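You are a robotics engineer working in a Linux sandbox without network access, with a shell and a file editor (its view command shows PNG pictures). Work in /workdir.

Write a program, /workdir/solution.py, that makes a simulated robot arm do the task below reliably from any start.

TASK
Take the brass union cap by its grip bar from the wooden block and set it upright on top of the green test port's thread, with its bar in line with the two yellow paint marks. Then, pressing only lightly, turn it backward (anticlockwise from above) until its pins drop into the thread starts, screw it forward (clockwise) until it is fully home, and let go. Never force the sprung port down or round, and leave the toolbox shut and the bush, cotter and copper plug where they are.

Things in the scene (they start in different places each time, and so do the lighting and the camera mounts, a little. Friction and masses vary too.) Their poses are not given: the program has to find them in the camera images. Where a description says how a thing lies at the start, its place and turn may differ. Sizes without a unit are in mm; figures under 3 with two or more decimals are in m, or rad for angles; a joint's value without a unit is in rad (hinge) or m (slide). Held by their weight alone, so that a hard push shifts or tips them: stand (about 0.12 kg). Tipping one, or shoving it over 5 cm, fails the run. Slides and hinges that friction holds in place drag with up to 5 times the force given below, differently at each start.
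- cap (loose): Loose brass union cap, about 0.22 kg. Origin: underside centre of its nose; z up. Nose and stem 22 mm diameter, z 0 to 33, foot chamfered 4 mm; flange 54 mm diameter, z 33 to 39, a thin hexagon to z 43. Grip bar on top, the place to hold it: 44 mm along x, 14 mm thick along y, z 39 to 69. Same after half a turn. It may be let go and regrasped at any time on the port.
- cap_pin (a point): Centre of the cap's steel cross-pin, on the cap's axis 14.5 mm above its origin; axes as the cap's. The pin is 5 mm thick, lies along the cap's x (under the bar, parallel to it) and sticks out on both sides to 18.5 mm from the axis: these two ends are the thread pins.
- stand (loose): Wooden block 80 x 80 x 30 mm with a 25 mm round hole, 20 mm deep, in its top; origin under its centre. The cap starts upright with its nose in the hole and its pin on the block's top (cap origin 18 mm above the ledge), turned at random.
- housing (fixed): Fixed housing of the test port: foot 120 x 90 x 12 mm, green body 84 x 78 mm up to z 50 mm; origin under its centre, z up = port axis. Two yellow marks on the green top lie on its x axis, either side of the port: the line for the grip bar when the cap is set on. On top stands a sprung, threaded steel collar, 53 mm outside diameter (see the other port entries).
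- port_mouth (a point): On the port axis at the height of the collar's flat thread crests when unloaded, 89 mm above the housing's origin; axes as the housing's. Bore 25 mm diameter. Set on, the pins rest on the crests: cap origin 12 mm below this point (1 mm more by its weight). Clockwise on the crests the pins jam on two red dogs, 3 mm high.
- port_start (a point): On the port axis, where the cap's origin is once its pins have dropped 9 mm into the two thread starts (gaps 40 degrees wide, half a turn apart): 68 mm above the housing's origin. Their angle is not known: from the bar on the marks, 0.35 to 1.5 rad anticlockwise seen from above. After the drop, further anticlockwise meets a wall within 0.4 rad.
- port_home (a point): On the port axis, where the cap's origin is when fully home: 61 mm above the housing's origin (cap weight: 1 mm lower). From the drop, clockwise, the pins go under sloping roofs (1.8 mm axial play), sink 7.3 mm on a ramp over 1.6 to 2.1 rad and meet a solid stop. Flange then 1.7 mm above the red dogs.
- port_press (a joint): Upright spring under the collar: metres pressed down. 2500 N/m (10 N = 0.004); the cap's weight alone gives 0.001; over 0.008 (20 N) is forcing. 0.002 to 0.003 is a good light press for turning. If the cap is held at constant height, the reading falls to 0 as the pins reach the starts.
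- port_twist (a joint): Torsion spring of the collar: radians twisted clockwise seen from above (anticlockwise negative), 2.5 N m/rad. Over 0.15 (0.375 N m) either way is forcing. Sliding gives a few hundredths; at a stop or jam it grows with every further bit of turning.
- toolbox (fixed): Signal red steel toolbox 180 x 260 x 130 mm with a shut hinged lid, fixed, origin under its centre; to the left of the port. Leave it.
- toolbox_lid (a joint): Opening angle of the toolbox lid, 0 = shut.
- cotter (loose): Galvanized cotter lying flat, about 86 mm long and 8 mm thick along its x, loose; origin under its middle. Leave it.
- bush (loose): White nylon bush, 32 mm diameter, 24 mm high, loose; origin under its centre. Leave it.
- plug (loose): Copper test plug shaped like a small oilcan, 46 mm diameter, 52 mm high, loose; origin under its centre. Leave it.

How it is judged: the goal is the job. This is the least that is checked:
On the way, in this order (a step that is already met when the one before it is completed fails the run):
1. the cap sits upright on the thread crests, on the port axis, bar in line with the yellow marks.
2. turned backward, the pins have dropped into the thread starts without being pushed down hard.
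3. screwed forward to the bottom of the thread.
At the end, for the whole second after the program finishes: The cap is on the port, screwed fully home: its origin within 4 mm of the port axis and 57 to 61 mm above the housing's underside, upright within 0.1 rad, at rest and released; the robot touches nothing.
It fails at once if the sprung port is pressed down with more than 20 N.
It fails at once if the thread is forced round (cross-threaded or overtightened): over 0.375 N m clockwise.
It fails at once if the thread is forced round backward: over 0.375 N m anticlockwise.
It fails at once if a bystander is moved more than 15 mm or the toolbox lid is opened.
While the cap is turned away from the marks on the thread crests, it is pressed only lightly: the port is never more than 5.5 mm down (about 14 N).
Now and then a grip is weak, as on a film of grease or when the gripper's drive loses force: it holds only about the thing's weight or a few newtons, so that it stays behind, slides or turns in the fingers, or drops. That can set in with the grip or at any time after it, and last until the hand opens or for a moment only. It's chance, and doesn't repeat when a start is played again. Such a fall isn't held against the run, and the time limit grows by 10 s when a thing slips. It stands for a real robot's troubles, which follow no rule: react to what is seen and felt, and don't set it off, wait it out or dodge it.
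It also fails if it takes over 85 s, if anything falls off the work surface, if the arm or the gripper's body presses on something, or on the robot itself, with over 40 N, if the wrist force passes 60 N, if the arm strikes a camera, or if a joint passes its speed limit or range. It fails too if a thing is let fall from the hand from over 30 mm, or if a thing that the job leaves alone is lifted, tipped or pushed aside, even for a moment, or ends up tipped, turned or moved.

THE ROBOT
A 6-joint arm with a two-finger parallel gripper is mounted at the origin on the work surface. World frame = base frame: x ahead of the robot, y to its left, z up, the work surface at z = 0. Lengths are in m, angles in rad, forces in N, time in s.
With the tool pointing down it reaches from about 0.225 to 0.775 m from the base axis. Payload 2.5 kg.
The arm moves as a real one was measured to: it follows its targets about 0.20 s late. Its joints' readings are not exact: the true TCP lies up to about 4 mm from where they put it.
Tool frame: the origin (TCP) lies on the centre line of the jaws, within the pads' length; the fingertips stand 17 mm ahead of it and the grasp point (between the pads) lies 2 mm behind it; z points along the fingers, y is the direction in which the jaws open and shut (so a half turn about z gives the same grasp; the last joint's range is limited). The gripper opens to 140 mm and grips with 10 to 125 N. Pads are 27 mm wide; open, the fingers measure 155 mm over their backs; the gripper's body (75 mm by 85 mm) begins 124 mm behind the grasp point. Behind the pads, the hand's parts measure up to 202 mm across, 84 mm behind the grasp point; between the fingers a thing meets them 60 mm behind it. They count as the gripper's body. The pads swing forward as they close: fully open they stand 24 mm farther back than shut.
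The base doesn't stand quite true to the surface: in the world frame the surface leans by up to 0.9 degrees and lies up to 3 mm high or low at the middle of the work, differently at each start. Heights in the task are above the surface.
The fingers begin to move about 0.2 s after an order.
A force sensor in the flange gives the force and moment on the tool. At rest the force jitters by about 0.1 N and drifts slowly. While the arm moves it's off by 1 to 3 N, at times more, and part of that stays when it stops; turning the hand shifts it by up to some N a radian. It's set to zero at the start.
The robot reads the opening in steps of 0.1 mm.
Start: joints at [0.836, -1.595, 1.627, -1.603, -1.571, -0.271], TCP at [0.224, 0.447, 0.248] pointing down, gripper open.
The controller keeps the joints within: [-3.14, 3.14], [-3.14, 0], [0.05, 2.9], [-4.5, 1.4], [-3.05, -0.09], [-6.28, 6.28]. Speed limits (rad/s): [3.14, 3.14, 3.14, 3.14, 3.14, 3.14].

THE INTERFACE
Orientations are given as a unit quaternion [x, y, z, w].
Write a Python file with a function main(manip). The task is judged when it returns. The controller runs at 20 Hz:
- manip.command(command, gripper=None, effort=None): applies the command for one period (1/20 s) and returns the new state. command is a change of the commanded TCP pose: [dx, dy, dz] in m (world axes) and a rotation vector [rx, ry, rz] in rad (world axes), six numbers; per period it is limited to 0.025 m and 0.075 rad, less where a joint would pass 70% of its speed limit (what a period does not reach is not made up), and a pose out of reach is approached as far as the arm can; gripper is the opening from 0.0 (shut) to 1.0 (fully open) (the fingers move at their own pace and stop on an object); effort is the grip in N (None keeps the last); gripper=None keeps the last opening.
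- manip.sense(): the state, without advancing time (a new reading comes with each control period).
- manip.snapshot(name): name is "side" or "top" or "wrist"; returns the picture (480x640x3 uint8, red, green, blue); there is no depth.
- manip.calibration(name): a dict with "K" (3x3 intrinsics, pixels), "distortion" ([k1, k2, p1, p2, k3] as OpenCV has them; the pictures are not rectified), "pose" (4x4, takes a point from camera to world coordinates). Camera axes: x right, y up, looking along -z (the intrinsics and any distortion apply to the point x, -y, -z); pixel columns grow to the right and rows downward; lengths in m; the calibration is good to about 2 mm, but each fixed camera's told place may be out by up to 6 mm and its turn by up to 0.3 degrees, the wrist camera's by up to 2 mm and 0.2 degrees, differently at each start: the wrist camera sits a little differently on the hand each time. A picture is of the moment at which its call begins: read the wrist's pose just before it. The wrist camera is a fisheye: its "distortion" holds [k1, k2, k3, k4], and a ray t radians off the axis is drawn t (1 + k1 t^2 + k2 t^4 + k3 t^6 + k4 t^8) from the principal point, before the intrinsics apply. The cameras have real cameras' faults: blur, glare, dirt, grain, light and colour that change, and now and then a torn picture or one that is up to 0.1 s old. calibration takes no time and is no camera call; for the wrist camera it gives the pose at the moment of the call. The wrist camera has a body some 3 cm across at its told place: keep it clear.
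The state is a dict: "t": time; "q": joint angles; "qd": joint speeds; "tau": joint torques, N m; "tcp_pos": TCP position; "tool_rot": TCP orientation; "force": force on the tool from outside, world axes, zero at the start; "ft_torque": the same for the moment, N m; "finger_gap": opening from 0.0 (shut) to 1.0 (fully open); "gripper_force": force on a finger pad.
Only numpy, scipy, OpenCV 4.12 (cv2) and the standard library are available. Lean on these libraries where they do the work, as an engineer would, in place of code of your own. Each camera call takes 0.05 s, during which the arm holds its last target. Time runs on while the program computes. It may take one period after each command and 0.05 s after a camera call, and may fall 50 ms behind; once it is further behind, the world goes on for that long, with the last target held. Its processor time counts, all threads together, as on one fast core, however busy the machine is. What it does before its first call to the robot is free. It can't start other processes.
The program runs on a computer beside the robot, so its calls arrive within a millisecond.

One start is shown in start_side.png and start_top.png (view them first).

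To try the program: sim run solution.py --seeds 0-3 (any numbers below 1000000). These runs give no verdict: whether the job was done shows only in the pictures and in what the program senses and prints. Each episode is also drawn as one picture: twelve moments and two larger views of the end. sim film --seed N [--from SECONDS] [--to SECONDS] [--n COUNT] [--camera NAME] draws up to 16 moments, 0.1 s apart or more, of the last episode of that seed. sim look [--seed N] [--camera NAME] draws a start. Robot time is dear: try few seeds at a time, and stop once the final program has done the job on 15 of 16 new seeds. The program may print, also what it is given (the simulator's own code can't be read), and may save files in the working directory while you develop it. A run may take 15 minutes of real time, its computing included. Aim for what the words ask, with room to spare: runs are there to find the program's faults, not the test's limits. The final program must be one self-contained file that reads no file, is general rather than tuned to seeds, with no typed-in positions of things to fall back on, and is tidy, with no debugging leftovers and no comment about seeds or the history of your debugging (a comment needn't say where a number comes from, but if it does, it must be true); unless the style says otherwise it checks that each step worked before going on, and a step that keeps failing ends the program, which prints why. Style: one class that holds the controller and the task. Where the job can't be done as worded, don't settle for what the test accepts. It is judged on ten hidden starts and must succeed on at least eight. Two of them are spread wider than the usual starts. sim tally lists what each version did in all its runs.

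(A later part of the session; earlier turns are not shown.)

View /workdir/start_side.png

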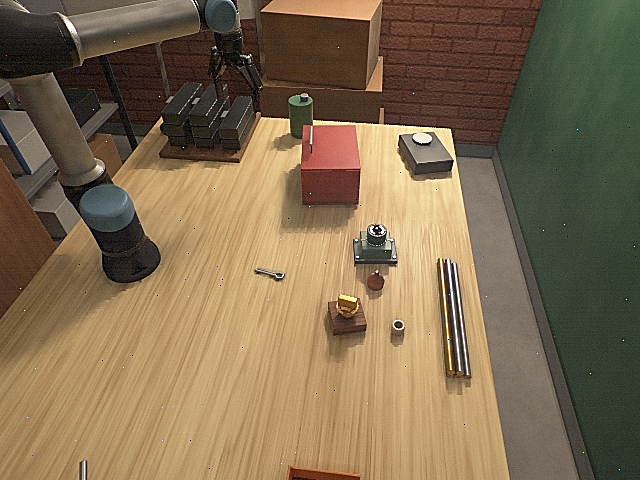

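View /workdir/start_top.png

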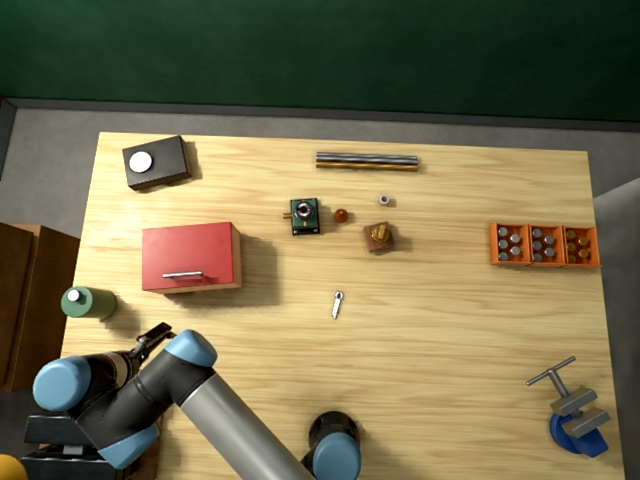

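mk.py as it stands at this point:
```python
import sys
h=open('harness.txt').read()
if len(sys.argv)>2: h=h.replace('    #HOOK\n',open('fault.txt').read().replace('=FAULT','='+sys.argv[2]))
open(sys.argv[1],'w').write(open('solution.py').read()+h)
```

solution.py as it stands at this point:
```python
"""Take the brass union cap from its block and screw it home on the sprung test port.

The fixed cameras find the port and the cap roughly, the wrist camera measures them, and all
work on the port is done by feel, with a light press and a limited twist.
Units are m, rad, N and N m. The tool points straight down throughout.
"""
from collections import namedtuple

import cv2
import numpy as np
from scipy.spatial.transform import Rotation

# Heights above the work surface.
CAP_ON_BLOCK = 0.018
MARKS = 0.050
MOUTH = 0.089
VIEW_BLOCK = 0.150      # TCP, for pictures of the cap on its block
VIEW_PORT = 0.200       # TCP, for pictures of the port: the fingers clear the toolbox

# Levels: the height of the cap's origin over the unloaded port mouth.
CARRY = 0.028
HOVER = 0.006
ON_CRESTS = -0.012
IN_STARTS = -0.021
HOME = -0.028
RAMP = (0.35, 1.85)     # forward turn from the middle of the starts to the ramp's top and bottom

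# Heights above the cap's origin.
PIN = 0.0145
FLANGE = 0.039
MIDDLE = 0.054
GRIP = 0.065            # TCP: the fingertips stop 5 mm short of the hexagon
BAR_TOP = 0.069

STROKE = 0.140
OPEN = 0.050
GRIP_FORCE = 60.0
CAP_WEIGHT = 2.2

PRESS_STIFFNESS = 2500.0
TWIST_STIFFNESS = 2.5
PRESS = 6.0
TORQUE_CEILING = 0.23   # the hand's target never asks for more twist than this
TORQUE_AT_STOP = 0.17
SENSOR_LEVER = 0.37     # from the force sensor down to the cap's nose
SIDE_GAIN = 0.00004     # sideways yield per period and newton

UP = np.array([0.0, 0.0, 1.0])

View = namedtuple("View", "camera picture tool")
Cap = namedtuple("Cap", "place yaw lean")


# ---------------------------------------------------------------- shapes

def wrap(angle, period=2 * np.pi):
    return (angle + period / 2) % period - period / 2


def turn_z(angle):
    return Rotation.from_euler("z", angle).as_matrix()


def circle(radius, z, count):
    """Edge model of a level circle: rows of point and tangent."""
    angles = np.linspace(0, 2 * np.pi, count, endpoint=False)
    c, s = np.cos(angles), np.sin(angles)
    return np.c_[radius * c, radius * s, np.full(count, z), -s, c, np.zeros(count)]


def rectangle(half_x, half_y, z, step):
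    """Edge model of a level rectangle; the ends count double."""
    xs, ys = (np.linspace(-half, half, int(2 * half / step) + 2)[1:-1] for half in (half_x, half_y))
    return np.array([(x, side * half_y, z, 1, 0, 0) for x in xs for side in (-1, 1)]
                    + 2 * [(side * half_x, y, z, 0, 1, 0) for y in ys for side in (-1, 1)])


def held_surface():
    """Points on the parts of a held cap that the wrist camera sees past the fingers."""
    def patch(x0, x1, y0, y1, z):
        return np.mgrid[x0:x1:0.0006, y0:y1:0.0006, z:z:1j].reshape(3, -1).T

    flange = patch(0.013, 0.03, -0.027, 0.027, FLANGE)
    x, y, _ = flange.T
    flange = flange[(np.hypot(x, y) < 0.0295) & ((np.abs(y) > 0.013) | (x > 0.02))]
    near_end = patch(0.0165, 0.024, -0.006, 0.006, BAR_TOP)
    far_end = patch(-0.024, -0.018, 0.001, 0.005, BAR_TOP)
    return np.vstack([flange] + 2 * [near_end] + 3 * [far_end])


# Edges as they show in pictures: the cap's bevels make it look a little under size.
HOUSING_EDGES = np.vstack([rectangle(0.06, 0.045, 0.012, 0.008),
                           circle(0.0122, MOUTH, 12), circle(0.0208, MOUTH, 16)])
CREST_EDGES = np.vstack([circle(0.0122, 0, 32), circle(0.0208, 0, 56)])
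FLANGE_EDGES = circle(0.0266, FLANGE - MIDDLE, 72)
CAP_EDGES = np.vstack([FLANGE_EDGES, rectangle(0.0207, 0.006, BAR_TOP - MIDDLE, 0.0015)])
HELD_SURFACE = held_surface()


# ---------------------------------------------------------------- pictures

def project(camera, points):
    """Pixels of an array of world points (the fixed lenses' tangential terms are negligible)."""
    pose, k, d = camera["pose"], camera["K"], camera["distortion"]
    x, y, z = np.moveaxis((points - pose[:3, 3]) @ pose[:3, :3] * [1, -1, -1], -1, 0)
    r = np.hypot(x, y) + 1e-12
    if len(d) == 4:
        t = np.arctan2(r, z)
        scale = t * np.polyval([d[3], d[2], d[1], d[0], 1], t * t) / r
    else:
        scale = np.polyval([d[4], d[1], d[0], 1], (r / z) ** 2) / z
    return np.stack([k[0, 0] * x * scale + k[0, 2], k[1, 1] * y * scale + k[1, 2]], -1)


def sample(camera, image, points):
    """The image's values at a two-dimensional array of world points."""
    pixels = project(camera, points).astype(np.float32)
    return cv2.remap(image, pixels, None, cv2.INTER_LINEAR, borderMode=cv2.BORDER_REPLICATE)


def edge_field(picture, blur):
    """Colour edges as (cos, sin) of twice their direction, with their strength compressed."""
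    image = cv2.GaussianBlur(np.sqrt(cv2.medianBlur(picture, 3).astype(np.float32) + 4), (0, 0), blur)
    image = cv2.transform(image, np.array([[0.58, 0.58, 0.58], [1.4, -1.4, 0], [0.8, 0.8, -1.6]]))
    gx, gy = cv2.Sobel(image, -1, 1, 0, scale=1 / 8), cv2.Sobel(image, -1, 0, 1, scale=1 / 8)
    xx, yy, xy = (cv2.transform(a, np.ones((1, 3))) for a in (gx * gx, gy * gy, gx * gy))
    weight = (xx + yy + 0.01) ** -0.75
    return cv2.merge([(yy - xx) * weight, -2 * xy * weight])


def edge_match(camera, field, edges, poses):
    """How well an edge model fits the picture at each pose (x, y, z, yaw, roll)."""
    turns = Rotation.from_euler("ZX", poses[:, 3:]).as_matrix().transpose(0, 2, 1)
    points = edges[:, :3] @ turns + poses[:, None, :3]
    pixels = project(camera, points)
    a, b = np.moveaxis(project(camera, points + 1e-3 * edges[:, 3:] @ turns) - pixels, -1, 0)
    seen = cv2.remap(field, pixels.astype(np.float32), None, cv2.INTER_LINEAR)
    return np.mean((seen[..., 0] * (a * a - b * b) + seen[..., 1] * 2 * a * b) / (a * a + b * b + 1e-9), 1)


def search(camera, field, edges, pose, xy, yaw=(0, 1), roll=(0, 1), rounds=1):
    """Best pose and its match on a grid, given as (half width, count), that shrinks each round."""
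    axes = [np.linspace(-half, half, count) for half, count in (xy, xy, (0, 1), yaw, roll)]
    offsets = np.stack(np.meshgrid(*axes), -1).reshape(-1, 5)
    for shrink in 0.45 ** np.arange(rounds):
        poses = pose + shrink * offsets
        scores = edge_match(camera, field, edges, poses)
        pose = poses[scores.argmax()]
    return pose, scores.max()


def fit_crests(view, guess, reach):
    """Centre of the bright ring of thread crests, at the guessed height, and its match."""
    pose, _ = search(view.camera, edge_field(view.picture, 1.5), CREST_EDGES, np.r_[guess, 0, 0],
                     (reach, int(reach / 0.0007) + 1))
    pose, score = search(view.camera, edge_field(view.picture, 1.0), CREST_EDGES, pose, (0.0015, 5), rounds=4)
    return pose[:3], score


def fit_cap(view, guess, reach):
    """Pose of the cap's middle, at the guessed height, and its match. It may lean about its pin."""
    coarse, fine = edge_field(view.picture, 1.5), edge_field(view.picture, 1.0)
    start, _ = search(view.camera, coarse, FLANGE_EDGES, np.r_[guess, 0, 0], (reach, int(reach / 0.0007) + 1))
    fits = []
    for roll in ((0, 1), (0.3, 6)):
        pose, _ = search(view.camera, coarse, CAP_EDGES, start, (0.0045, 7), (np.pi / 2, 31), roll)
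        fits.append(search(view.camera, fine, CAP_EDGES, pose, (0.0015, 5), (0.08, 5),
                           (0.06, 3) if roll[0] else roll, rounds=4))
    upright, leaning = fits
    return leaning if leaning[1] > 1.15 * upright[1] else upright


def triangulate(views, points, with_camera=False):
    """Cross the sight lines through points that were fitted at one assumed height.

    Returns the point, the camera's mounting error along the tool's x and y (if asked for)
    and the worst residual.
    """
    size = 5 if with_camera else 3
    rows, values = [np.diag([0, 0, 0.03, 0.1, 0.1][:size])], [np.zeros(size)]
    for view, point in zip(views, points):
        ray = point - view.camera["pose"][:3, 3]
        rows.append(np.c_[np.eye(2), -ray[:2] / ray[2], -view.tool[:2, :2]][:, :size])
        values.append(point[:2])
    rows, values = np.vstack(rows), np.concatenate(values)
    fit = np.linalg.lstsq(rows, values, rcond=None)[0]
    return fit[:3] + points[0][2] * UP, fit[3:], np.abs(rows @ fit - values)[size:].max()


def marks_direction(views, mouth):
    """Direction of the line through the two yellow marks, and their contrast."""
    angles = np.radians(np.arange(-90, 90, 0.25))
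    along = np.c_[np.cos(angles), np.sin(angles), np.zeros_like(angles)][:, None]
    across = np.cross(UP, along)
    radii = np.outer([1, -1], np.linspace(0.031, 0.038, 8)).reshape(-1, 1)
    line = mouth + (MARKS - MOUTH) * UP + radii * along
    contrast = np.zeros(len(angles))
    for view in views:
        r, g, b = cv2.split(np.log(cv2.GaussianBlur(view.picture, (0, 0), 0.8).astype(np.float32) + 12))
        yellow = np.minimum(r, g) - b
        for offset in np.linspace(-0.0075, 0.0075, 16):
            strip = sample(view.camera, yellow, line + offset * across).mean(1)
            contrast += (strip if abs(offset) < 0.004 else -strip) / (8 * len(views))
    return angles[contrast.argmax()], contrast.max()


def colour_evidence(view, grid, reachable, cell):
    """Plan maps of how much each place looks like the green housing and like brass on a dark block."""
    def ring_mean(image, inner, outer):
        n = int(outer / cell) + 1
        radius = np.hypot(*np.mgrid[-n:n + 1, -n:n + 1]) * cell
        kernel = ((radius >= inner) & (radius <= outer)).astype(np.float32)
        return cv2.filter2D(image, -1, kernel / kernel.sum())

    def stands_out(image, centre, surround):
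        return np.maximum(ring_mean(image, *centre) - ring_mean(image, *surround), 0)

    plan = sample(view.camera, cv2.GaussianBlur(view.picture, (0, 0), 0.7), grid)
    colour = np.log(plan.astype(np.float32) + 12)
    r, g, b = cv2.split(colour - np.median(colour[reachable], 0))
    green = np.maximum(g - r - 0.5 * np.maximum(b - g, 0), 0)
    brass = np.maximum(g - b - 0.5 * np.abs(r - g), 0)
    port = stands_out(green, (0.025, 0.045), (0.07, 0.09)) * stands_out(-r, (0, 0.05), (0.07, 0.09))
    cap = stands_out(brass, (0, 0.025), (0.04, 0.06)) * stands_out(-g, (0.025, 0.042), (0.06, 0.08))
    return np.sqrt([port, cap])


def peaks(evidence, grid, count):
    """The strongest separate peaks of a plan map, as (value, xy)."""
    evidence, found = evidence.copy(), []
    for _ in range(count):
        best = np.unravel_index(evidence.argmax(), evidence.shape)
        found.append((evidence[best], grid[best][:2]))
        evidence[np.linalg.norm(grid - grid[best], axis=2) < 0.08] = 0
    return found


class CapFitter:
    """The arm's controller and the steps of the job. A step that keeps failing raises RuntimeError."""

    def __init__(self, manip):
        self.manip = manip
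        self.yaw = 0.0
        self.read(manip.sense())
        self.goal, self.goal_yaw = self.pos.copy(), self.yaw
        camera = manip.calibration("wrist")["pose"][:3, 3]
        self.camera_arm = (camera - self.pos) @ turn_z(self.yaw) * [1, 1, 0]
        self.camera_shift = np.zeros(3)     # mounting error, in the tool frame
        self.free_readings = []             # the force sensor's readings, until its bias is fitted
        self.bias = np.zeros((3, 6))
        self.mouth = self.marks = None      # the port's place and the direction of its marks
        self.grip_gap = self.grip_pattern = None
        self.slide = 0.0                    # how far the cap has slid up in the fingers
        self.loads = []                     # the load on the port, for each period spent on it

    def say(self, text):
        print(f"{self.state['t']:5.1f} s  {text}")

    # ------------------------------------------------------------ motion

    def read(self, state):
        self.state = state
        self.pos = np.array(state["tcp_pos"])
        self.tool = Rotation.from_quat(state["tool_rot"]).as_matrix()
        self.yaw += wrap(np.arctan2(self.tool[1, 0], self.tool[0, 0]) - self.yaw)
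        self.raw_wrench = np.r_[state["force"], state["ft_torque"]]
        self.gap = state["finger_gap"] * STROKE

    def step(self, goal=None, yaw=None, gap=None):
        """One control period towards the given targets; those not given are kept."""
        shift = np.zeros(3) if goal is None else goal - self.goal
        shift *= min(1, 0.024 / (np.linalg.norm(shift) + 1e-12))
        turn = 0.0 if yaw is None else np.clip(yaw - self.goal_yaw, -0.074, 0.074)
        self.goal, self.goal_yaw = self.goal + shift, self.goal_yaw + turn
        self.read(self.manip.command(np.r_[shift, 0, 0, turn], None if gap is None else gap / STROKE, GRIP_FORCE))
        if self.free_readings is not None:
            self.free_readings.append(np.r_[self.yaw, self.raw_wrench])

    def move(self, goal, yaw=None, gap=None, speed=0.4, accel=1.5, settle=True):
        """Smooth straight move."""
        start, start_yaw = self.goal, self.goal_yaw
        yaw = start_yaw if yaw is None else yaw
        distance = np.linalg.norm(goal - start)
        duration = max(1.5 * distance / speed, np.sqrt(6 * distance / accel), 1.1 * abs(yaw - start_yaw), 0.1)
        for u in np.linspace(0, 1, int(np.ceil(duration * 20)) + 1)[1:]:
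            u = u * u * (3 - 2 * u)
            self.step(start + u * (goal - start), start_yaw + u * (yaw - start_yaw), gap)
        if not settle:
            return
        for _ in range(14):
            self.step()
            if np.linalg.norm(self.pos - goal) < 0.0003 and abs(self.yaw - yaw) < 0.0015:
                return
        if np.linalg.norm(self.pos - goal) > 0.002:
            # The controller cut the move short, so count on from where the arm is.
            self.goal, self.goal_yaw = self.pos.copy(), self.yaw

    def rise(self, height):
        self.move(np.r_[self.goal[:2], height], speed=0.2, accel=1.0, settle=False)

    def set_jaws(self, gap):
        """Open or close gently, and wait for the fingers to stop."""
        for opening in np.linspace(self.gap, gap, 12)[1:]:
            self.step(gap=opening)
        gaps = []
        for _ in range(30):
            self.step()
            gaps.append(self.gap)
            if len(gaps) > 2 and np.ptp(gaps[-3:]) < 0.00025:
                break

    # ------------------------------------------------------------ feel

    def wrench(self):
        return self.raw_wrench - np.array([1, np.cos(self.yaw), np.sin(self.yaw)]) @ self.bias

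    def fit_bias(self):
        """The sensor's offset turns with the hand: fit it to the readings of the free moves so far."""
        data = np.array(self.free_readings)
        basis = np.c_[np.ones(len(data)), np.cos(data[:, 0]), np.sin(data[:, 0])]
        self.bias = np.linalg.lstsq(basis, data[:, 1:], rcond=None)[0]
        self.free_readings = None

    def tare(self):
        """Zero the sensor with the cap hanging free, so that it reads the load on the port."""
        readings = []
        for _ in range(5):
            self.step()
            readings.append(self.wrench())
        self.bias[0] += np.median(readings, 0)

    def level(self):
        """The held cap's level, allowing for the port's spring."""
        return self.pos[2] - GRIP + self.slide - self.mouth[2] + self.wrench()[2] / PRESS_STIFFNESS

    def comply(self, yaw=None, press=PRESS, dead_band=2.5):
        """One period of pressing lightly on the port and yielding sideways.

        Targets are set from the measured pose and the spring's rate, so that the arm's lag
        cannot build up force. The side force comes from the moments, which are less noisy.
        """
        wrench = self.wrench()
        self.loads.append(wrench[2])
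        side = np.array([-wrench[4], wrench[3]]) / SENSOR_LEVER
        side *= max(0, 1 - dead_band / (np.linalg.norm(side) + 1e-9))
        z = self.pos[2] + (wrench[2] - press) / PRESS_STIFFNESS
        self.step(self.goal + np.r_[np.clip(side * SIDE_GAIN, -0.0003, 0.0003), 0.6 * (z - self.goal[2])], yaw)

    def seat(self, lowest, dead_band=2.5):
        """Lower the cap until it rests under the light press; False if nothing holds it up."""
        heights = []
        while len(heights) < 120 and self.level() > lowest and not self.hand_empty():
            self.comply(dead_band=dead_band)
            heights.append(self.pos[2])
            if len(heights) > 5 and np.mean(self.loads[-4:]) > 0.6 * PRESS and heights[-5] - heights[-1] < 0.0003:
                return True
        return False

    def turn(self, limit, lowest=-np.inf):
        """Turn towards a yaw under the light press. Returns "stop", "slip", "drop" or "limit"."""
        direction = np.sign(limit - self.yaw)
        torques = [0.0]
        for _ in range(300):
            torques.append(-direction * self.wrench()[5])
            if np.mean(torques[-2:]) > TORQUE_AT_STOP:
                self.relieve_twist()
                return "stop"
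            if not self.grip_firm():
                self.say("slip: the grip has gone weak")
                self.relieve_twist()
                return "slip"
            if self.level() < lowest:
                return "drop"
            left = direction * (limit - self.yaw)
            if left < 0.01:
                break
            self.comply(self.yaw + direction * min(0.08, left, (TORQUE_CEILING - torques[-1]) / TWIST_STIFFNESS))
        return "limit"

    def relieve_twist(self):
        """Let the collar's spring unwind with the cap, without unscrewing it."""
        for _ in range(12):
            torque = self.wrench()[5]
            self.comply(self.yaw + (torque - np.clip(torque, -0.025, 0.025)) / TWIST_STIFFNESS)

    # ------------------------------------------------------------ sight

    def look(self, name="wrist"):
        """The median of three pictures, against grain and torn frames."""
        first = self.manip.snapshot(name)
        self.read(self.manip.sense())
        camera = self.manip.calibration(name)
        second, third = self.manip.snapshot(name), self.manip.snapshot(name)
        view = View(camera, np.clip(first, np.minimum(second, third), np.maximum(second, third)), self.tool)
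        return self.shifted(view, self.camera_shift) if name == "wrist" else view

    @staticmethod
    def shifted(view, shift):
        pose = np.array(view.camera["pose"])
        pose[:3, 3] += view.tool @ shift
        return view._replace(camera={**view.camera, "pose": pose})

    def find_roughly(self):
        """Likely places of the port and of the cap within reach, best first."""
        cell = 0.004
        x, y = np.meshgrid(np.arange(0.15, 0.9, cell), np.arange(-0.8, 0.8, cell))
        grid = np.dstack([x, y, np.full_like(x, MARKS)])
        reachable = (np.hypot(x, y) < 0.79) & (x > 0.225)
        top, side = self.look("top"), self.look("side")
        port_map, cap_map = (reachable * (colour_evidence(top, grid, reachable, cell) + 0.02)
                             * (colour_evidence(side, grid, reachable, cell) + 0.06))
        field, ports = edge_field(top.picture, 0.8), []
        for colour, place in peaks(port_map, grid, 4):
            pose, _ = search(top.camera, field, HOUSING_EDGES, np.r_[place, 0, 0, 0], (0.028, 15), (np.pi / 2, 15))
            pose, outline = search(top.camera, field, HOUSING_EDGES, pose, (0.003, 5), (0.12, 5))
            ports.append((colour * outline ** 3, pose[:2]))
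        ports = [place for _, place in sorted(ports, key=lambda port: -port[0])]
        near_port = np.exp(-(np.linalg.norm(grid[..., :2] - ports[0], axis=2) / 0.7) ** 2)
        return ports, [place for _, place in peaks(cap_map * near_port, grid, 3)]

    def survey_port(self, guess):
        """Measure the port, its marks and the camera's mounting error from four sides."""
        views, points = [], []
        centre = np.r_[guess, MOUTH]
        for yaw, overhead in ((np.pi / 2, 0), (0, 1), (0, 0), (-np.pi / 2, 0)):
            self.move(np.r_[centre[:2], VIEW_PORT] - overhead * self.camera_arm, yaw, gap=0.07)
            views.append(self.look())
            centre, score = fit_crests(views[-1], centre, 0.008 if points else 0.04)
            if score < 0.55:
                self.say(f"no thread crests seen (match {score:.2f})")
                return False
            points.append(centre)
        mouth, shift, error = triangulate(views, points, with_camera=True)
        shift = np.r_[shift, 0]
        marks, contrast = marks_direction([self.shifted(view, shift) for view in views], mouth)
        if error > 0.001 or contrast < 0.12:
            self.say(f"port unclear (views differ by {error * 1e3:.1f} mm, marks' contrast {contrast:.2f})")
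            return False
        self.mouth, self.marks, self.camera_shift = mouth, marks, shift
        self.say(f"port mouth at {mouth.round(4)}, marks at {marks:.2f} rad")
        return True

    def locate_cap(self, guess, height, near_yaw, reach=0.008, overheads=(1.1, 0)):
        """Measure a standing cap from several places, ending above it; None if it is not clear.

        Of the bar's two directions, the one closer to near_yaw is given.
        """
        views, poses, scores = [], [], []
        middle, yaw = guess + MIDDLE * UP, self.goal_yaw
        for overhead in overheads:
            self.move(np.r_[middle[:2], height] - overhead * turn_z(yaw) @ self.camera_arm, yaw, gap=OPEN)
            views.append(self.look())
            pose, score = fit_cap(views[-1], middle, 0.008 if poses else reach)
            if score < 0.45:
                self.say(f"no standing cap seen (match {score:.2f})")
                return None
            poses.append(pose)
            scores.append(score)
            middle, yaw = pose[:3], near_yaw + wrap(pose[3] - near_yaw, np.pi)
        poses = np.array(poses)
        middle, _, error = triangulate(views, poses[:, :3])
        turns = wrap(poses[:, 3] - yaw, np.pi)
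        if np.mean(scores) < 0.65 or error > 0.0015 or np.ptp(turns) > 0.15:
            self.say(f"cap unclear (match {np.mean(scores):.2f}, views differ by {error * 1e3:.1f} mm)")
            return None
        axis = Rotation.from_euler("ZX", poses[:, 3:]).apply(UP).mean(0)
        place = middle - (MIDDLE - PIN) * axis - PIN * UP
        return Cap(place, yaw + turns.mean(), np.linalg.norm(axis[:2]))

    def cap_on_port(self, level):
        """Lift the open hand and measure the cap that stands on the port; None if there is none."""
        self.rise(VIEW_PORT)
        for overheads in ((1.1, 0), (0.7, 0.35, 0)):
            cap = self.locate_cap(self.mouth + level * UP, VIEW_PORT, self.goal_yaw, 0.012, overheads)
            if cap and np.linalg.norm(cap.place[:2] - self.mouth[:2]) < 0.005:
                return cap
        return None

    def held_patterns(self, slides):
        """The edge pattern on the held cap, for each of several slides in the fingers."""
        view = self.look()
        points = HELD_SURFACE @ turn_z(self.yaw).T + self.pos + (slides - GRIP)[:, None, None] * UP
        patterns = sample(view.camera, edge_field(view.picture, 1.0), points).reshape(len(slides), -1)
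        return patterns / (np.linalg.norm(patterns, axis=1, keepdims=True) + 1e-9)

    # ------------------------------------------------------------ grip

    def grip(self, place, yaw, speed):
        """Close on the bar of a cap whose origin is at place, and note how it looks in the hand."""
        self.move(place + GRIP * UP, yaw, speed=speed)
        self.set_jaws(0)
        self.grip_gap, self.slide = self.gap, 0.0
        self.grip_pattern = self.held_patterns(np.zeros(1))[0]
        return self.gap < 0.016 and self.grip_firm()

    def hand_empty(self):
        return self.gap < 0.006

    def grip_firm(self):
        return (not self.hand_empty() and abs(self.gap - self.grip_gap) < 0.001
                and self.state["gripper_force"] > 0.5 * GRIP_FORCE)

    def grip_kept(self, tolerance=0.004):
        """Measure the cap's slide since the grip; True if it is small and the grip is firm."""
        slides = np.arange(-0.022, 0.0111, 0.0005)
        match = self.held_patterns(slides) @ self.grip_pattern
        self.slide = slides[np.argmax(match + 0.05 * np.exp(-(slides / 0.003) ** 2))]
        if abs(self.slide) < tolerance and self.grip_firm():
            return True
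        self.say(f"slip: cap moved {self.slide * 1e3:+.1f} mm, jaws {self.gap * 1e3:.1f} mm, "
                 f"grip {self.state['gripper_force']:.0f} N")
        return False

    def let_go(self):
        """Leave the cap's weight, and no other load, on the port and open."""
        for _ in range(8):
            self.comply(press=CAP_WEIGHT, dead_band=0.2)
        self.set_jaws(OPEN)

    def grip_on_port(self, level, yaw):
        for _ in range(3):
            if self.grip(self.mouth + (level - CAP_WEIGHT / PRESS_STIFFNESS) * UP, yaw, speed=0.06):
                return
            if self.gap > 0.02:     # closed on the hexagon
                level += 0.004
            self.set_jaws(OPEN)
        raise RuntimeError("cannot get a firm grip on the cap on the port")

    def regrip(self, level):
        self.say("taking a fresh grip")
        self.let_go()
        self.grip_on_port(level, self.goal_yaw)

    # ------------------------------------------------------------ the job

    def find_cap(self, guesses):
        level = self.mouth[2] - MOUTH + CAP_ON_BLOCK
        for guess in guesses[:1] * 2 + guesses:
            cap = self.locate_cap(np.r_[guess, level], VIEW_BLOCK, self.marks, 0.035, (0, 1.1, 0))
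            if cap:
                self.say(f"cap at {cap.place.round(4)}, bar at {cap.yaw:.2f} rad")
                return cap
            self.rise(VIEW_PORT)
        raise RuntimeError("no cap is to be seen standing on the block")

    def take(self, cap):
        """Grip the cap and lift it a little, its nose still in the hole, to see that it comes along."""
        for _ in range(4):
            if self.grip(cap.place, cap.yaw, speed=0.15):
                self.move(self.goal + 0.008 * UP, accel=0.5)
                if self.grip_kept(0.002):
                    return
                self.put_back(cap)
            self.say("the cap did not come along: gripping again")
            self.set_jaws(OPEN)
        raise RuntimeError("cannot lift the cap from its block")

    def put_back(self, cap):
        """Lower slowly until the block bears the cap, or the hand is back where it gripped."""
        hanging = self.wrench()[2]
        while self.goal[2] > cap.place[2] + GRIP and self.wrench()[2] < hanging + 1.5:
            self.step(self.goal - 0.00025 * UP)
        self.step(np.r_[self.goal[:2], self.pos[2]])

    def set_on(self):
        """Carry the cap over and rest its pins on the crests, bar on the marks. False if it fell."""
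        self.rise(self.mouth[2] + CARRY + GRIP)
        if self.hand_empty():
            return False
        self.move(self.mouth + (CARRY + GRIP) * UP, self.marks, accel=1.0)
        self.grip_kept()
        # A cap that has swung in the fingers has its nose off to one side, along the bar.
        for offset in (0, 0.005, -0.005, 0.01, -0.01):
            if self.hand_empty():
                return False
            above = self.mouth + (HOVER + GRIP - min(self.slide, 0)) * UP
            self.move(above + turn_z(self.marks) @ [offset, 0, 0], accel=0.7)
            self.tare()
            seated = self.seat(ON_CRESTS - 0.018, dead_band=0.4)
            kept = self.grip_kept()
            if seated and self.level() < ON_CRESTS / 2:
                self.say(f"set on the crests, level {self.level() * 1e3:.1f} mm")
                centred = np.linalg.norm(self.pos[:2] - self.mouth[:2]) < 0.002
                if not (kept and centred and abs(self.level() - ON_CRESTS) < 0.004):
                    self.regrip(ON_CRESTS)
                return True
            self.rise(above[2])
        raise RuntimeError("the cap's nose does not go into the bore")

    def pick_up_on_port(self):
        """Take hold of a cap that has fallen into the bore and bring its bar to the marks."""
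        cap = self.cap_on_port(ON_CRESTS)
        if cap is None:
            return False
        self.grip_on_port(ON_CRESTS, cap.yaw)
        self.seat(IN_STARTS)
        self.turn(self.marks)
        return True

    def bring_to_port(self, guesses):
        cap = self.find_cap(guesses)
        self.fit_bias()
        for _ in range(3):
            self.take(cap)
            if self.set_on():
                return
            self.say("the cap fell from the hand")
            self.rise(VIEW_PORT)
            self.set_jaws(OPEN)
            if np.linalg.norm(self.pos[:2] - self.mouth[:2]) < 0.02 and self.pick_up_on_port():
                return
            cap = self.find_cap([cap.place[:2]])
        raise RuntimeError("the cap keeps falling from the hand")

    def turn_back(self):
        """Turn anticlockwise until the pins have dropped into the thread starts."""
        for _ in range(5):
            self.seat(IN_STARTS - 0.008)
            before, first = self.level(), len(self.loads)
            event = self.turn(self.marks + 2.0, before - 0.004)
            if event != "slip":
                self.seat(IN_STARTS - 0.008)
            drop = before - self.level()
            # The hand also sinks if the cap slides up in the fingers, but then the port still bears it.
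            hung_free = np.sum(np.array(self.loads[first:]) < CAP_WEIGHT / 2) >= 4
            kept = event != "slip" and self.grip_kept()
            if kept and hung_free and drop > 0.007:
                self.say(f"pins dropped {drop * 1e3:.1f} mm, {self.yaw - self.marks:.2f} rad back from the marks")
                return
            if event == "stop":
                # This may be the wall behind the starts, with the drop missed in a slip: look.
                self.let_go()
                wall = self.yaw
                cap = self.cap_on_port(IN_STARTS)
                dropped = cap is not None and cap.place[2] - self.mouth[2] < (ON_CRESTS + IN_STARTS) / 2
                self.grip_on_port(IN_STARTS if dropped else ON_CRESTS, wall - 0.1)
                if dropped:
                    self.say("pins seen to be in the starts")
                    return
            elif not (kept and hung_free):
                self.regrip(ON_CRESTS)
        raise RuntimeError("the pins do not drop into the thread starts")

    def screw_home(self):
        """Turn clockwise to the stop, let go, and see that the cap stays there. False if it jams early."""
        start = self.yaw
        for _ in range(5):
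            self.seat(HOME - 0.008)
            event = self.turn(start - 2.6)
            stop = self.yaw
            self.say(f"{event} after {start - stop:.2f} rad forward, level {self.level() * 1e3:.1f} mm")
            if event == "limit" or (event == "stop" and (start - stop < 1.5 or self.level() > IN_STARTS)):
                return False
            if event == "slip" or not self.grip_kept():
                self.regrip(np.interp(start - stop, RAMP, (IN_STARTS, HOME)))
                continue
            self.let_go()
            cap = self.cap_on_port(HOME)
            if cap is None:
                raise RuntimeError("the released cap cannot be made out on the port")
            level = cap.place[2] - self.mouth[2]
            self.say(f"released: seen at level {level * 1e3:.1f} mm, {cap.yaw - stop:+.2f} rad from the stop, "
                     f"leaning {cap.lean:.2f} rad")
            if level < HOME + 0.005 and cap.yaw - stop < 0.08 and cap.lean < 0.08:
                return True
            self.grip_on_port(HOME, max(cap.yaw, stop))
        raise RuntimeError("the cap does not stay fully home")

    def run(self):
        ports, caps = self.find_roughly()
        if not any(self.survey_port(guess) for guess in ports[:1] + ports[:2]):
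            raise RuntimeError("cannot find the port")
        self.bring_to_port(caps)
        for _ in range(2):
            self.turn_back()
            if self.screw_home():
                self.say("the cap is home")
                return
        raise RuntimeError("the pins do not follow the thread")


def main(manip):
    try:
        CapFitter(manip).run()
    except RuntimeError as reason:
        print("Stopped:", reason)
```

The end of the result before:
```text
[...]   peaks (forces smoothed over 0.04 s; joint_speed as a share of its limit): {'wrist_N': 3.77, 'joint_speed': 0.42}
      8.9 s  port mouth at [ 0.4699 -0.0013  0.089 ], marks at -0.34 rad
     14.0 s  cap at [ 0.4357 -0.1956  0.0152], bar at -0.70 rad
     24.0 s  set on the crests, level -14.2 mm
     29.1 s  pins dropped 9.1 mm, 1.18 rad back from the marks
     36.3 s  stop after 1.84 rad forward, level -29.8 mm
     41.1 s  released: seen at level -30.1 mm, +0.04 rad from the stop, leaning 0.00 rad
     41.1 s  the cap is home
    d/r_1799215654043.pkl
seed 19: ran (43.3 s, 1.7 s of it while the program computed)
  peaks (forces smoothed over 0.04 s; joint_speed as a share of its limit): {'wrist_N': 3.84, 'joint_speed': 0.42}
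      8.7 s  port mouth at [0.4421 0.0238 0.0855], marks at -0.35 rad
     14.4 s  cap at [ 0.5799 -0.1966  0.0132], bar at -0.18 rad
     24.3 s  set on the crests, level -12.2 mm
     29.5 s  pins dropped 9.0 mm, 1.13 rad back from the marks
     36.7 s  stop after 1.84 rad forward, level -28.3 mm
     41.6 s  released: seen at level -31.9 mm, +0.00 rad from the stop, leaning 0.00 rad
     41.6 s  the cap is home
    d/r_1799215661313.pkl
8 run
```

```bash
cd /workdir; python3 -c "
import pickle,numpy as np,glob
np.set_printoptions(precision=2,suppress=True,linewidth=200)
for f,a,b in (('d/r_1799215584190.pkl',16.4,19.2),('d/r_1799215590888.pkl',16.6,18.4),('d/r_1799214467896.pkl',16.6,18),('d/r_1799215501841.pkl',45.6,47.2)):
  L,D,S=pickle.load(open(f,'rb'));print(f)
  print(L[(L[:,0]>a)&(L[:,0]<b)][::1 if b<20 else 2,[0,3,4,11,14,15,16]]*[1,1e3,1,1,1,1e3,1])
for f in sorted(glob.glob('d/r_*')):
  L,D,S=pickle.load(open(f,'rb'));g=L[L[:,16]>30];print(f,np.unique((g[:,15]*1e3).round(1),return_counts=True),np.abs(L[:,14]).max().round(2))
"
```

```text
d/r_1799215584190.pkl
[[16.43 82.53 -0.11  0.18  0.02 22.95  0.  ]
 [16.48 82.53 -0.11  0.15  0.   18.48  0.  ]
 [16.52 82.54 -0.11  0.36 -0.01 13.86  1.66]
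 [16.57 82.67 -0.11  3.79 -0.01 11.32 56.76]
 [16.62 82.7  -0.11  3.55  0.01 11.17 58.79]
 [16.68 82.7  -0.11  3.59  0.02 11.17 58.79]
 [16.88 82.59 -0.11  0.66 -0.   13.26 14.88]
 [16.93 82.61 -0.11  0.2   0.01 13.41 13.99]
 [16.98 82.74 -0.11 -1.09  0.   13.41 13.84]
 [17.02 83.18 -0.11 -1.4  -0.01 13.41 13.7 ]
 [17.07 83.98 -0.11 -1.4   0.01 13.41 13.43]
 [17.12 85.08 -0.11 -1.59  0.   13.26 13.08]
 [17.18 86.32 -0.11 -2.54 -0.01 10.73 64.21]
 [17.23 87.49 -0.11 -2.43 -0.01 10.73 64.21]
 [17.27 88.47 -0.11 -2.47  0.01 10.73 64.21]
 [17.32 89.17 -0.11 -2.47  0.03 10.73 64.21]
 [17.38 89.63 -0.11 -2.21 -0.   10.73 64.21]
 [17.43 89.91 -0.11 -2.33 -0.   10.73 64.21]
 [17.48 90.09 -0.11 -2.23  0.01 10.73 64.21]
 [17.52 90.2  -0.11 -2.26 -0.   10.73 64.21]
 [17.57 90.28 -0.11 -2.43  0.   10.73 64.21]
 [17.77 90.36 -0.11 -2.37  0.   10.73 64.21]
 [17.82 90.35 -0.11 -2.49  0.   10.73 64.21]
 [17.88 90.27 -0.11 -2.38 -0.02 10.73 64.21]
 [17.93 90.15 -0.11 -2.15  0.01 10.73 64.21]
 [17.98 89.97 -0.11 -2.04  0.01 10.73 64.21]
 [18.02 89.77 -0.11 -2.09 -0.01 10.73 64.21]
 [18.07 89.55 -0.11 -2.06 -0.   10.73 64.21]
 [18.12 89.31 -0.11 -2.24  0.01 10.73 64.21]
 [18.18 89.07 -0.11 -2.06  0.01 10.73 64.21]
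 [18.23 88.83 -0.11 -1.96  0.03 10.73 64.21]
 [18.27 88.58 -0.11 -2.05  0.01 10.73 64.21]
 [18.32 88.34 -0.11 -1.93 -0.   10.73 64.21]
 [18.38 88.09 -0.11 -1.93  0.01 10.73 64.21]
 [18.43 87.84 -0.11 -1.66 -0.   10.73 64.21]
 [18.48 87.59 -0.11 -1.62 -0.01 10.73 64.21]
 [18.52 87.34 -0.11 -1.77  0.   10.73 64.21]
 [18.57 87.09 -0.11 -1.62  0.   10.73 64.21]
 [18.62 86.84 -0.11 -1.74  0.01 10.73 64.21]
 [18.68 86.59 -0.11 -1.64 -0.01 10.73 64.21]
 [18.73 86.34 -0.11 -1.34 -0.01 10.73 64.21]
 [18.77 86.09 -0.11 -1.48 -0.01 10.73 64.21]
 [18.82 85.84 -0.11 -1.45 -0.01 10.73 64.21]
 [18.88 85.59 -0.11 -1.45 -0.01 10.73 64.21]
 [18.93 85.34 -0.11  0.15 -0.   10.73 64.38]
 [18.98 85.21 -0.11  3.37 -0.02 10.73 64.8 ]
 [19.02 85.17 -0.11  3.97 -0.   10.73 64.87]
 [19.07 85.2  -0.11  2.97 -0.02 10.73 64.79]
 [19.12 85.24 -0.11  2.21 -0.01 10.73 64.73]
 [19.18 85.26 -0.11  1.66 -0.01 10.73 64.69]]
d/r_1799215590888.pkl
[[16.65 80.44 -0.37  3.28 -0.02 11.32 57.75]
 [16.7  80.45 -0.37  3.06 -0.01 11.32 58.44]
 [16.75 80.46 -0.37  3.16  0.   11.32 58.44]
 [16.95 80.42 -0.37  1.26  0.   12.22 40.17]
 [17.   80.42 -0.37  1.03 -0.   12.37 35.72]
 [17.05 80.52 -0.37 -1.13 -0.01 12.37 35.09]
 [17.1  80.84 -0.37 -2.09  0.01 12.37 34.8 ]
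 [17.15 81.56 -0.37 -2.14 -0.02 12.37 34.15]
 [17.2  82.66 -0.37 -2.22 -0.   12.37 33.25]
 [17.25 83.91 -0.37 -2.4   0.01 12.37 32.26]
 [17.3  85.14 -0.37 -2.62  0.02 12.37 31.33]
 [17.35 86.13 -0.37 -2.24 -0.02 12.37 30.59]
 [17.4  86.84 -0.37 -2.11 -0.01 12.37 30.08]
 [17.45 87.31 -0.37 -1.88 -0.02 12.37 29.75]
 [17.5  87.59 -0.37 -2.03  0.   12.37 29.55]
 [17.55 87.76 -0.37 -2.14 -0.01 12.37 29.43]
 [17.6  87.89 -0.37 -2.33 -0.   12.22 32.84]
 [17.65 87.95 -0.37 -2.42  0.01 12.07 34.01]
 [17.7  87.98 -0.37 -2.34  0.   12.07 34.01]
 [17.75 88.   -0.37 -2.44 -0.01 12.07 34.01]
 [17.95 88.02 -0.37 -2.5   0.01 12.07 34.01]
 [18.   88.01 -0.37 -2.22 -0.01 12.07 34.02]
 [18.05 87.95 -0.37 -1.36 -0.   12.07 34.04]
 [18.1  87.89 -0.37 -0.22 -0.   12.07 34.18]
 [18.15 87.82 -0.37  1.13  0.   12.07 34.32]
 [18.2  87.79 -0.37  1.58 -0.01 12.07 34.38]
 [18.25 87.81 -0.37  0.8  -0.01 12.07 34.34]
 [18.3  87.83 -0.37  0.56  0.01 12.07 34.3 ]
 [18.35 87.85 -0.37  0.21  0.   12.07 34.27]]
d/r_1799214467896.pkl
[[16.65 78.19 -0.08  2.76 -0.   11.32 59.77]
 [16.7  78.2  -0.08  2.74  0.01 11.32 59.77]
 [16.9  78.08 -0.08  0.76 -0.01 13.26 16.98]
 [16.95 78.1  -0.08  0.29 -0.   13.26 16.68]
 [17.   78.21 -0.08 -0.9  -0.   13.26 16.54]
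 [17.05 78.62 -0.08 -1.11 -0.   13.26 16.38]
 [17.1  79.42 -0.08 -1.46 -0.01 13.26 16.06]
 [17.15 80.52 -0.08 -1.48  0.   13.26 15.62]
 [17.2  81.72 -0.08 -3.16  0.   10.88 64.1 ]
 [17.25 82.86 -0.08 -2.99 -0.01 10.88 64.11]
 [17.3  83.83 -0.08 -2.83 -0.01 10.88 64.11]
 [17.35 84.54 -0.08 -3.42 -0.01 10.88 64.11]
 [17.4  84.99 -0.08 -3.04 -0.   10.88 64.11]
 [17.45 85.27 -0.08 -2.77  0.01 10.88 64.11]
 [17.5  85.46 -0.08 -3.13  0.   10.88 64.11]
 [17.55 85.57 -0.08 -3.1  -0.01 10.88 64.11]
 [17.6  85.62 -0.08 -2.93 -0.02 10.88 64.11]
 [17.65 85.66 -0.08 -3.1   0.   10.88 64.11]
 [17.7  85.69 -0.08 -3.12  0.01 10.88 64.11]
 [17.75 85.71 -0.08 -2.92  0.   10.88 64.11]
 [17.8  85.72 -0.08 -3.17 -0.   10.88 64.11]]
d/r_1799215501841.pkl
[[ 45.62 132.56   1.26   2.84  -0.    45.74   0.  ]
 [ 45.72 132.55   1.26   2.77  -0.    36.65   0.  ]
 [ 45.82 132.55   1.26   2.76  -0.02  27.56   0.  ]
 [ 45.92 132.55   1.26   2.87  -0.01  18.48   0.  ]
 [ 46.02 132.58   1.26   3.57  -0.02  11.32  56.35]
 [ 46.12 132.6    1.26   3.25  -0.03  11.17  59.11]
 [ 46.37 132.52   1.26   3.24  -0.    12.96  20.42]
 [ 46.47 132.16   1.26   3.7   -0.01  12.96  20.39]
 [ 46.57 131.85   1.26   4.52  -0.02  12.96  20.39]
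 [ 46.67 131.67   1.26   4.75  -0.02  12.96  20.39]
 [ 46.77 131.55   1.26   4.88  -0.02  13.11  20.39]
 [ 46.87 131.45   1.26   4.92  -0.    13.11  20.39]
 [ 46.97 131.35   1.26   4.74  -0.    13.11  20.39]
 [ 47.07 131.26   1.26   4.74  -0.02  13.11  20.39]
 [ 47.17 131.16   1.26   4.95   0.    13.11  20.39]]
d/r_1799214192807.pkl (array([11.2]), array([403])) 0.19
d/r_1799214209785.pkl (array([10.6]), array([785])) 0.19
d/r_1799214451977.pkl (array([11.2]), array([163])) 0.29
d/r_1799214452970.pkl (array([11.5]), array([162])) 0.11
d/r_1799214458723.pkl (array([11.2]), array([380])) 0.2
d/r_1799214467896.pkl (array([10.9, 11.3]), array([165, 240])) 0.19
d/r_1799214653471.pkl (array([11.3]), array([358])) 0.29
d/r_1799214658278.pkl (array([11.2, 11.3]), array([413,   1])) 0.2
d/r_1799214658620.pkl (array([11.5]), array([362])) 0.2
d/r_1799214671970.pkl (array([11. , 11.2]), array([374,   1])) 0.33
d/r_1799214721619.pkl (array([11.3]), array([388])) 0.2
d/r_1799214730182.pkl (array([11.5]), array([404])) 0.19
d/r_1799214730488.pkl (array([11.2, 11.3]), array([413,   1])) 0.2
d/r_1799214733610.pkl (array([11.3]), array([370])) 0.2
d/r_1799214991319.pkl (array([11.5]), array([378])) 0.18
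d/r_1799215066943.pkl (array([11.2, 11.3]), array([139, 240])) 0.29
d/r_1799215158004.pkl (array([10.4, 11.2, 11.3, 11.5]), array([ 28,  20, 303, 106])) 0.33
d/r_1799215224996.pkl (array([10.3, 11. , 11.2, 11.3]), array([163,   1, 285,   1])) 0.21
d/r_1799215341744.pkl (array([11.2, 11.3]), array([310,   1])) 0.19
d/r_1799215349579.pkl (array([11.2, 11.3]), array([47,  6])) 0.3
d/r_1799215354332.pkl (array([11.2, 11.5]), array([359,  16])) 0.2
d/r_1799215367033.pkl (array([11. , 11.2, 11.3]), array([246,  82,   6])) 0.32
d/r_1799215472036.pkl (array([11.2, 11.3]), array([207, 229])) 0.18
d/r_1799215479811.pkl (array([11.2, 11.3]), array([464,   2])) 0.2
d/r_1799215501841.pkl (array([10.3, 11. , 11.2, 11.3]), array([ 76,   1, 450,   3])) 0.18
d/r_1799215576119.pkl (array([11.2, 11.3]), array([359,   1])) 0.23
d/r_1799215576753.pkl (array([11.3]), array([384])) 0.19
d/r_1799215584190.pkl (array([10.7, 11.2, 11.3]), array([ 38, 364,   2])) 0.18
d/r_1799215590888.pkl (array([11.3, 12.1, 12.2, 12.4]), array([419,  12,   2,   9])) 0.19
d/r_1799215648690.pkl (array([11.2, 11.3]), array([406,   1])) 0.19
d/r_1799215651324.pkl (array([11.2, 11.3]), array([410,   1])) 0.19
d/r_1799215654043.pkl (array([11.2, 11.3]), array([398,   1])) 0.2
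d/r_1799215661313.pkl (array([11.2, 11.3]), array([398,   1])) 0.19
```

```bash
cd /workdir; python3 - <<'E'
import re
s=open('solution.py').read()
def rep(name,new):
    global s
    m=re.search(r'    def %s\(.*?(?=\n    def |\n    # ---|\n\ndef )'%name,s,re.S);s=s[:m.start()]+new.rstrip('\n')+'\n'+s[m.end():]
def sub(a,b):
    global s
    assert a in s,a
    s=s.replace(a,b)
sub('GRIP_FORCE = 60.0\n','GRIP_FORCE = 60.0\nFULL_GRIP_FORCE = 125.0\n')
sub('''        self.grip_gap = self.grip_pattern = None
''','''        self.grip_gap = self.grip_pattern = None
        self.effort = GRIP_FORCE
        self.carrying = False
''')
sub('''        self.read(self.manip.command(np.r_[shift, 0, 0, turn], None if gap is None else gap / STROKE, GRIP_FORCE))
''','''        if self.carrying and not self.grip_firm():
            self.effort = FULL_GRIP_FORCE
        self.read(self.manip.command(np.r_[shift, 0, 0, turn], None if gap is None else gap / STROKE, self.effort))
''')
sub('''accel=1.5, settle=True):
        """Smooth straight move."""''','''accel=1.5, settle=True, only_while=None):
        """Smooth straight move, broken off if only_while() turns false."""''')
sub('''            u = u * u * (3 - 2 * u)
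''','''            if only_while and not only_while():
                return
            u = u * u * (3 - 2 * u)
''')
sub('''    def rise(self, height):
        self.move(np.r_[self.goal[:2], height], speed=0.2, accel=1.0, settle=False)''','''    def rise(self, height, only_while=None):
        self.move(np.r_[self.goal[:2], height], speed=0.2, accel=1.0, settle=False, only_while=only_while)''')
sub('''        """Open or close gently, and wait for the fingers to stop."""
''','''        """Open or close gently, and wait for the fingers to stop."""
        self.effort, self.carrying = GRIP_FORCE, False
''')
sub('self.gap < 0.006','self.gap < 0.004')
sub('> 0.5 * GRIP_FORCE','> 0.7 * GRIP_FORCE')
rep('take','''    def take(self, cap):
        """Lift the cap to the carrying height, checking the grip while the nose is still in the hole."""
        for _ in range(4):
            if self.grip(cap.place, cap.yaw, speed=0.15):
                self.carrying = True
                self.move(self.goal + 0.008 * UP, accel=0.5)
                if self.grip_kept(0.002):
                    self.rise(self.mouth[2] + CARRY + GRIP, only_while=self.grip_firm)
                    if self.grip_firm():
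                        return True
                self.put_back(cap)
                if self.hand_empty():
                    return False
            self.say("the grip did not hold: gripping again")
            self.set_jaws(OPEN)
        raise RuntimeError("cannot lift the cap from its block")
''')
rep('put_back','''    def put_back(self, cap):
        """Lower a cap that may have slid far down the fingers until the block bears it."""
        gripped_at = cap.place[2] + GRIP
        if self.goal[2] > gripped_at + 0.022:
            self.move(np.r_[self.goal[:2], gripped_at + 0.022], speed=0.2, accel=2.0)
        hanging = self.wrench()[2]
        while self.goal[2] > gripped_at and self.wrench()[2] < hanging + 1.5 and not self.hand_empty():
            self.step(self.goal - 0.00025 * UP)
        self.step(np.r_[self.goal[:2], self.pos[2]])
''')
sub('''checking the grip while the nose is still in the hole."""''','''checking the grip on the way. False if it fell."""''')
sub('''        self.rise(self.mouth[2] + CARRY + GRIP)
        if self.hand_empty():
            return False
''','')
sub('''            self.take(cap)
            if self.set_on():''','''            if self.take(cap) and self.set_on():''')
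sub('''            if seated and self.level() < ON_CRESTS / 2:
''','''            if seated and self.level() < ON_CRESTS / 2:
                self.carrying = False
''')
open('solution.py','w').write(s)
E
python3 mk.py f1.py "('take',3.45,99,'drive',14.0)"; python3 mk.py f2.py "('take',3.6,0.04,'drive',14.0)"; python3 mk.py f3.py "('set_on',0.7,0.04,'drive',14.0)"; python3 mk.py f4.py "('set_on',2.15,0.3,'drive',18)"
(for i in 1 2 3 4; do sim run f$i.py --seeds $((i+11)) > o$i.txt & done; wait); cat o[1-4].txt | grep -v printed
```

```text
seed 12: ran (32.51 s, 1.01 s of it while the program computed)
  peaks (forces smoothed over 0.04 s; joint_speed as a share of its limit): {'wrist_N': 30.58, 'joint_speed': 0.43}
      8.7 s  port mouth at [0.4766 0.0532 0.088 ], marks at -0.27 rad
     14.4 s  cap at [ 0.4779 -0.1602  0.0176], bar at -0.12 rad
    FAULT on 17.8583
     23.5 s  the grip did not hold: gripping again
    FAULT off 23.4583
     26.2 s  the grip did not hold: gripping again
     28.2 s  the grip did not hold: gripping again
     30.3 s  the grip did not hold: gripping again
    Stopped: cannot lift the cap from its block
    d/r_1799215805752.pkl
seed 12 drawn, picture: /workdir/pics/film_63_12.png
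1 run
seed 13: ran (41.99 s, 1.79 s of it while the program computed)
  peaks (forces smoothed over 0.04 s; joint_speed as a share of its limit): {'wrist_N': 3.82, 'joint_speed': 0.43}
      9.0 s  port mouth at [0.6504 0.1158 0.0856], marks at -0.19 rad
     15.0 s  cap at [ 0.679  -0.1355  0.0129], bar at 0.14 rad
    FAULT on 18.7417
    FAULT off 18.7417
     25.0 s  set on the crests, level -12.0 mm
     28.2 s  pins dropped 8.6 mm, 0.60 rad back from the marks
     35.3 s  stop after 1.84 rad forward, level -28.5 mm
     40.2 s  released: seen at level -29.1 mm, +0.02 rad from the stop, leaning 0.00 rad
     40.2 s  the cap is home
    d/r_1799215813179.pkl
seed 13 drawn, picture: /workdir/pics/film_66_13.png
1 run
seed 14: ran (53.3 s, 1.6 s of it while the program computed)
  peaks (forces smoothed over 0.04 s; joint_speed as a share of its limit): {'wrist_N': 4.88, 'joint_speed': 0.42}
      9.2 s  port mouth at [0.6282 0.0151 0.0869], marks at 0.29 rad
     14.5 s  cap at [ 0.5921 -0.1539  0.0151], bar at -0.37 rad
    FAULT on 19.4667
    FAULT off 19.5167
     20.6 s  slip: cap moved -1.5 mm, jaws 8.0 mm, grip 124 N
     24.5 s  slip: cap moved -1.5 mm, jaws 8.0 mm, grip 125 N
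     24.5 s  set on the crests, level -14.6 mm
     24.5 s  taking a fresh grip
     30.0 s  slip: the grip has gone weak
     30.6 s  taking a fresh grip
     39.3 s  pins dropped 8.9 mm, 1.31 rad back from the marks
     46.7 s  stop after 1.84 rad forward, level -27.3 mm
     51.6 s  released: seen at level -29.4 mm, +0.03 rad from the stop, leaning 0.00 rad
     51.6 s  the cap is home
    d/r_1799215847200.pkl
seed 14 drawn, picture: /workdir/pics/film_65_14.png
1 run
seed 15: ran (50.27 s, 2.42 s of it while the program computed)
  peaks (forces smoothed over 0.04 s; joint_speed as a share of its limit): {'wrist_N': 7.18, 'joint_speed': 0.48}
      9.1 s  port mouth at [0.672  0.081  0.0843], marks at -0.36 rad
     15.9 s  cap at [ 0.4757 -0.182   0.008 ], bar at 0.58 rad
     22.3 s  slip: cap moved -1.0 mm, jaws 7.4 mm, grip 123 N
    FAULT on 22.375
    FAULT off 22.675
     23.6 s  slip: cap moved -20.0 mm, jaws 0.0 mm, grip 1 N
     23.8 s  the cap fell from the hand
     36.5 s  pins dropped 8.9 mm, 0.86 rad back from the marks
     43.6 s  stop after 1.77 rad forward, level -30.4 mm
     48.5 s  released: seen at level -28.2 mm, +0.02 rad from the stop, leaning 0.00 rad
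     48.5 s  the cap is home
    d/r_1799215831792.pkl
seed 15 drawn, picture: /workdir/pics/film_64_15.png
1 run
```

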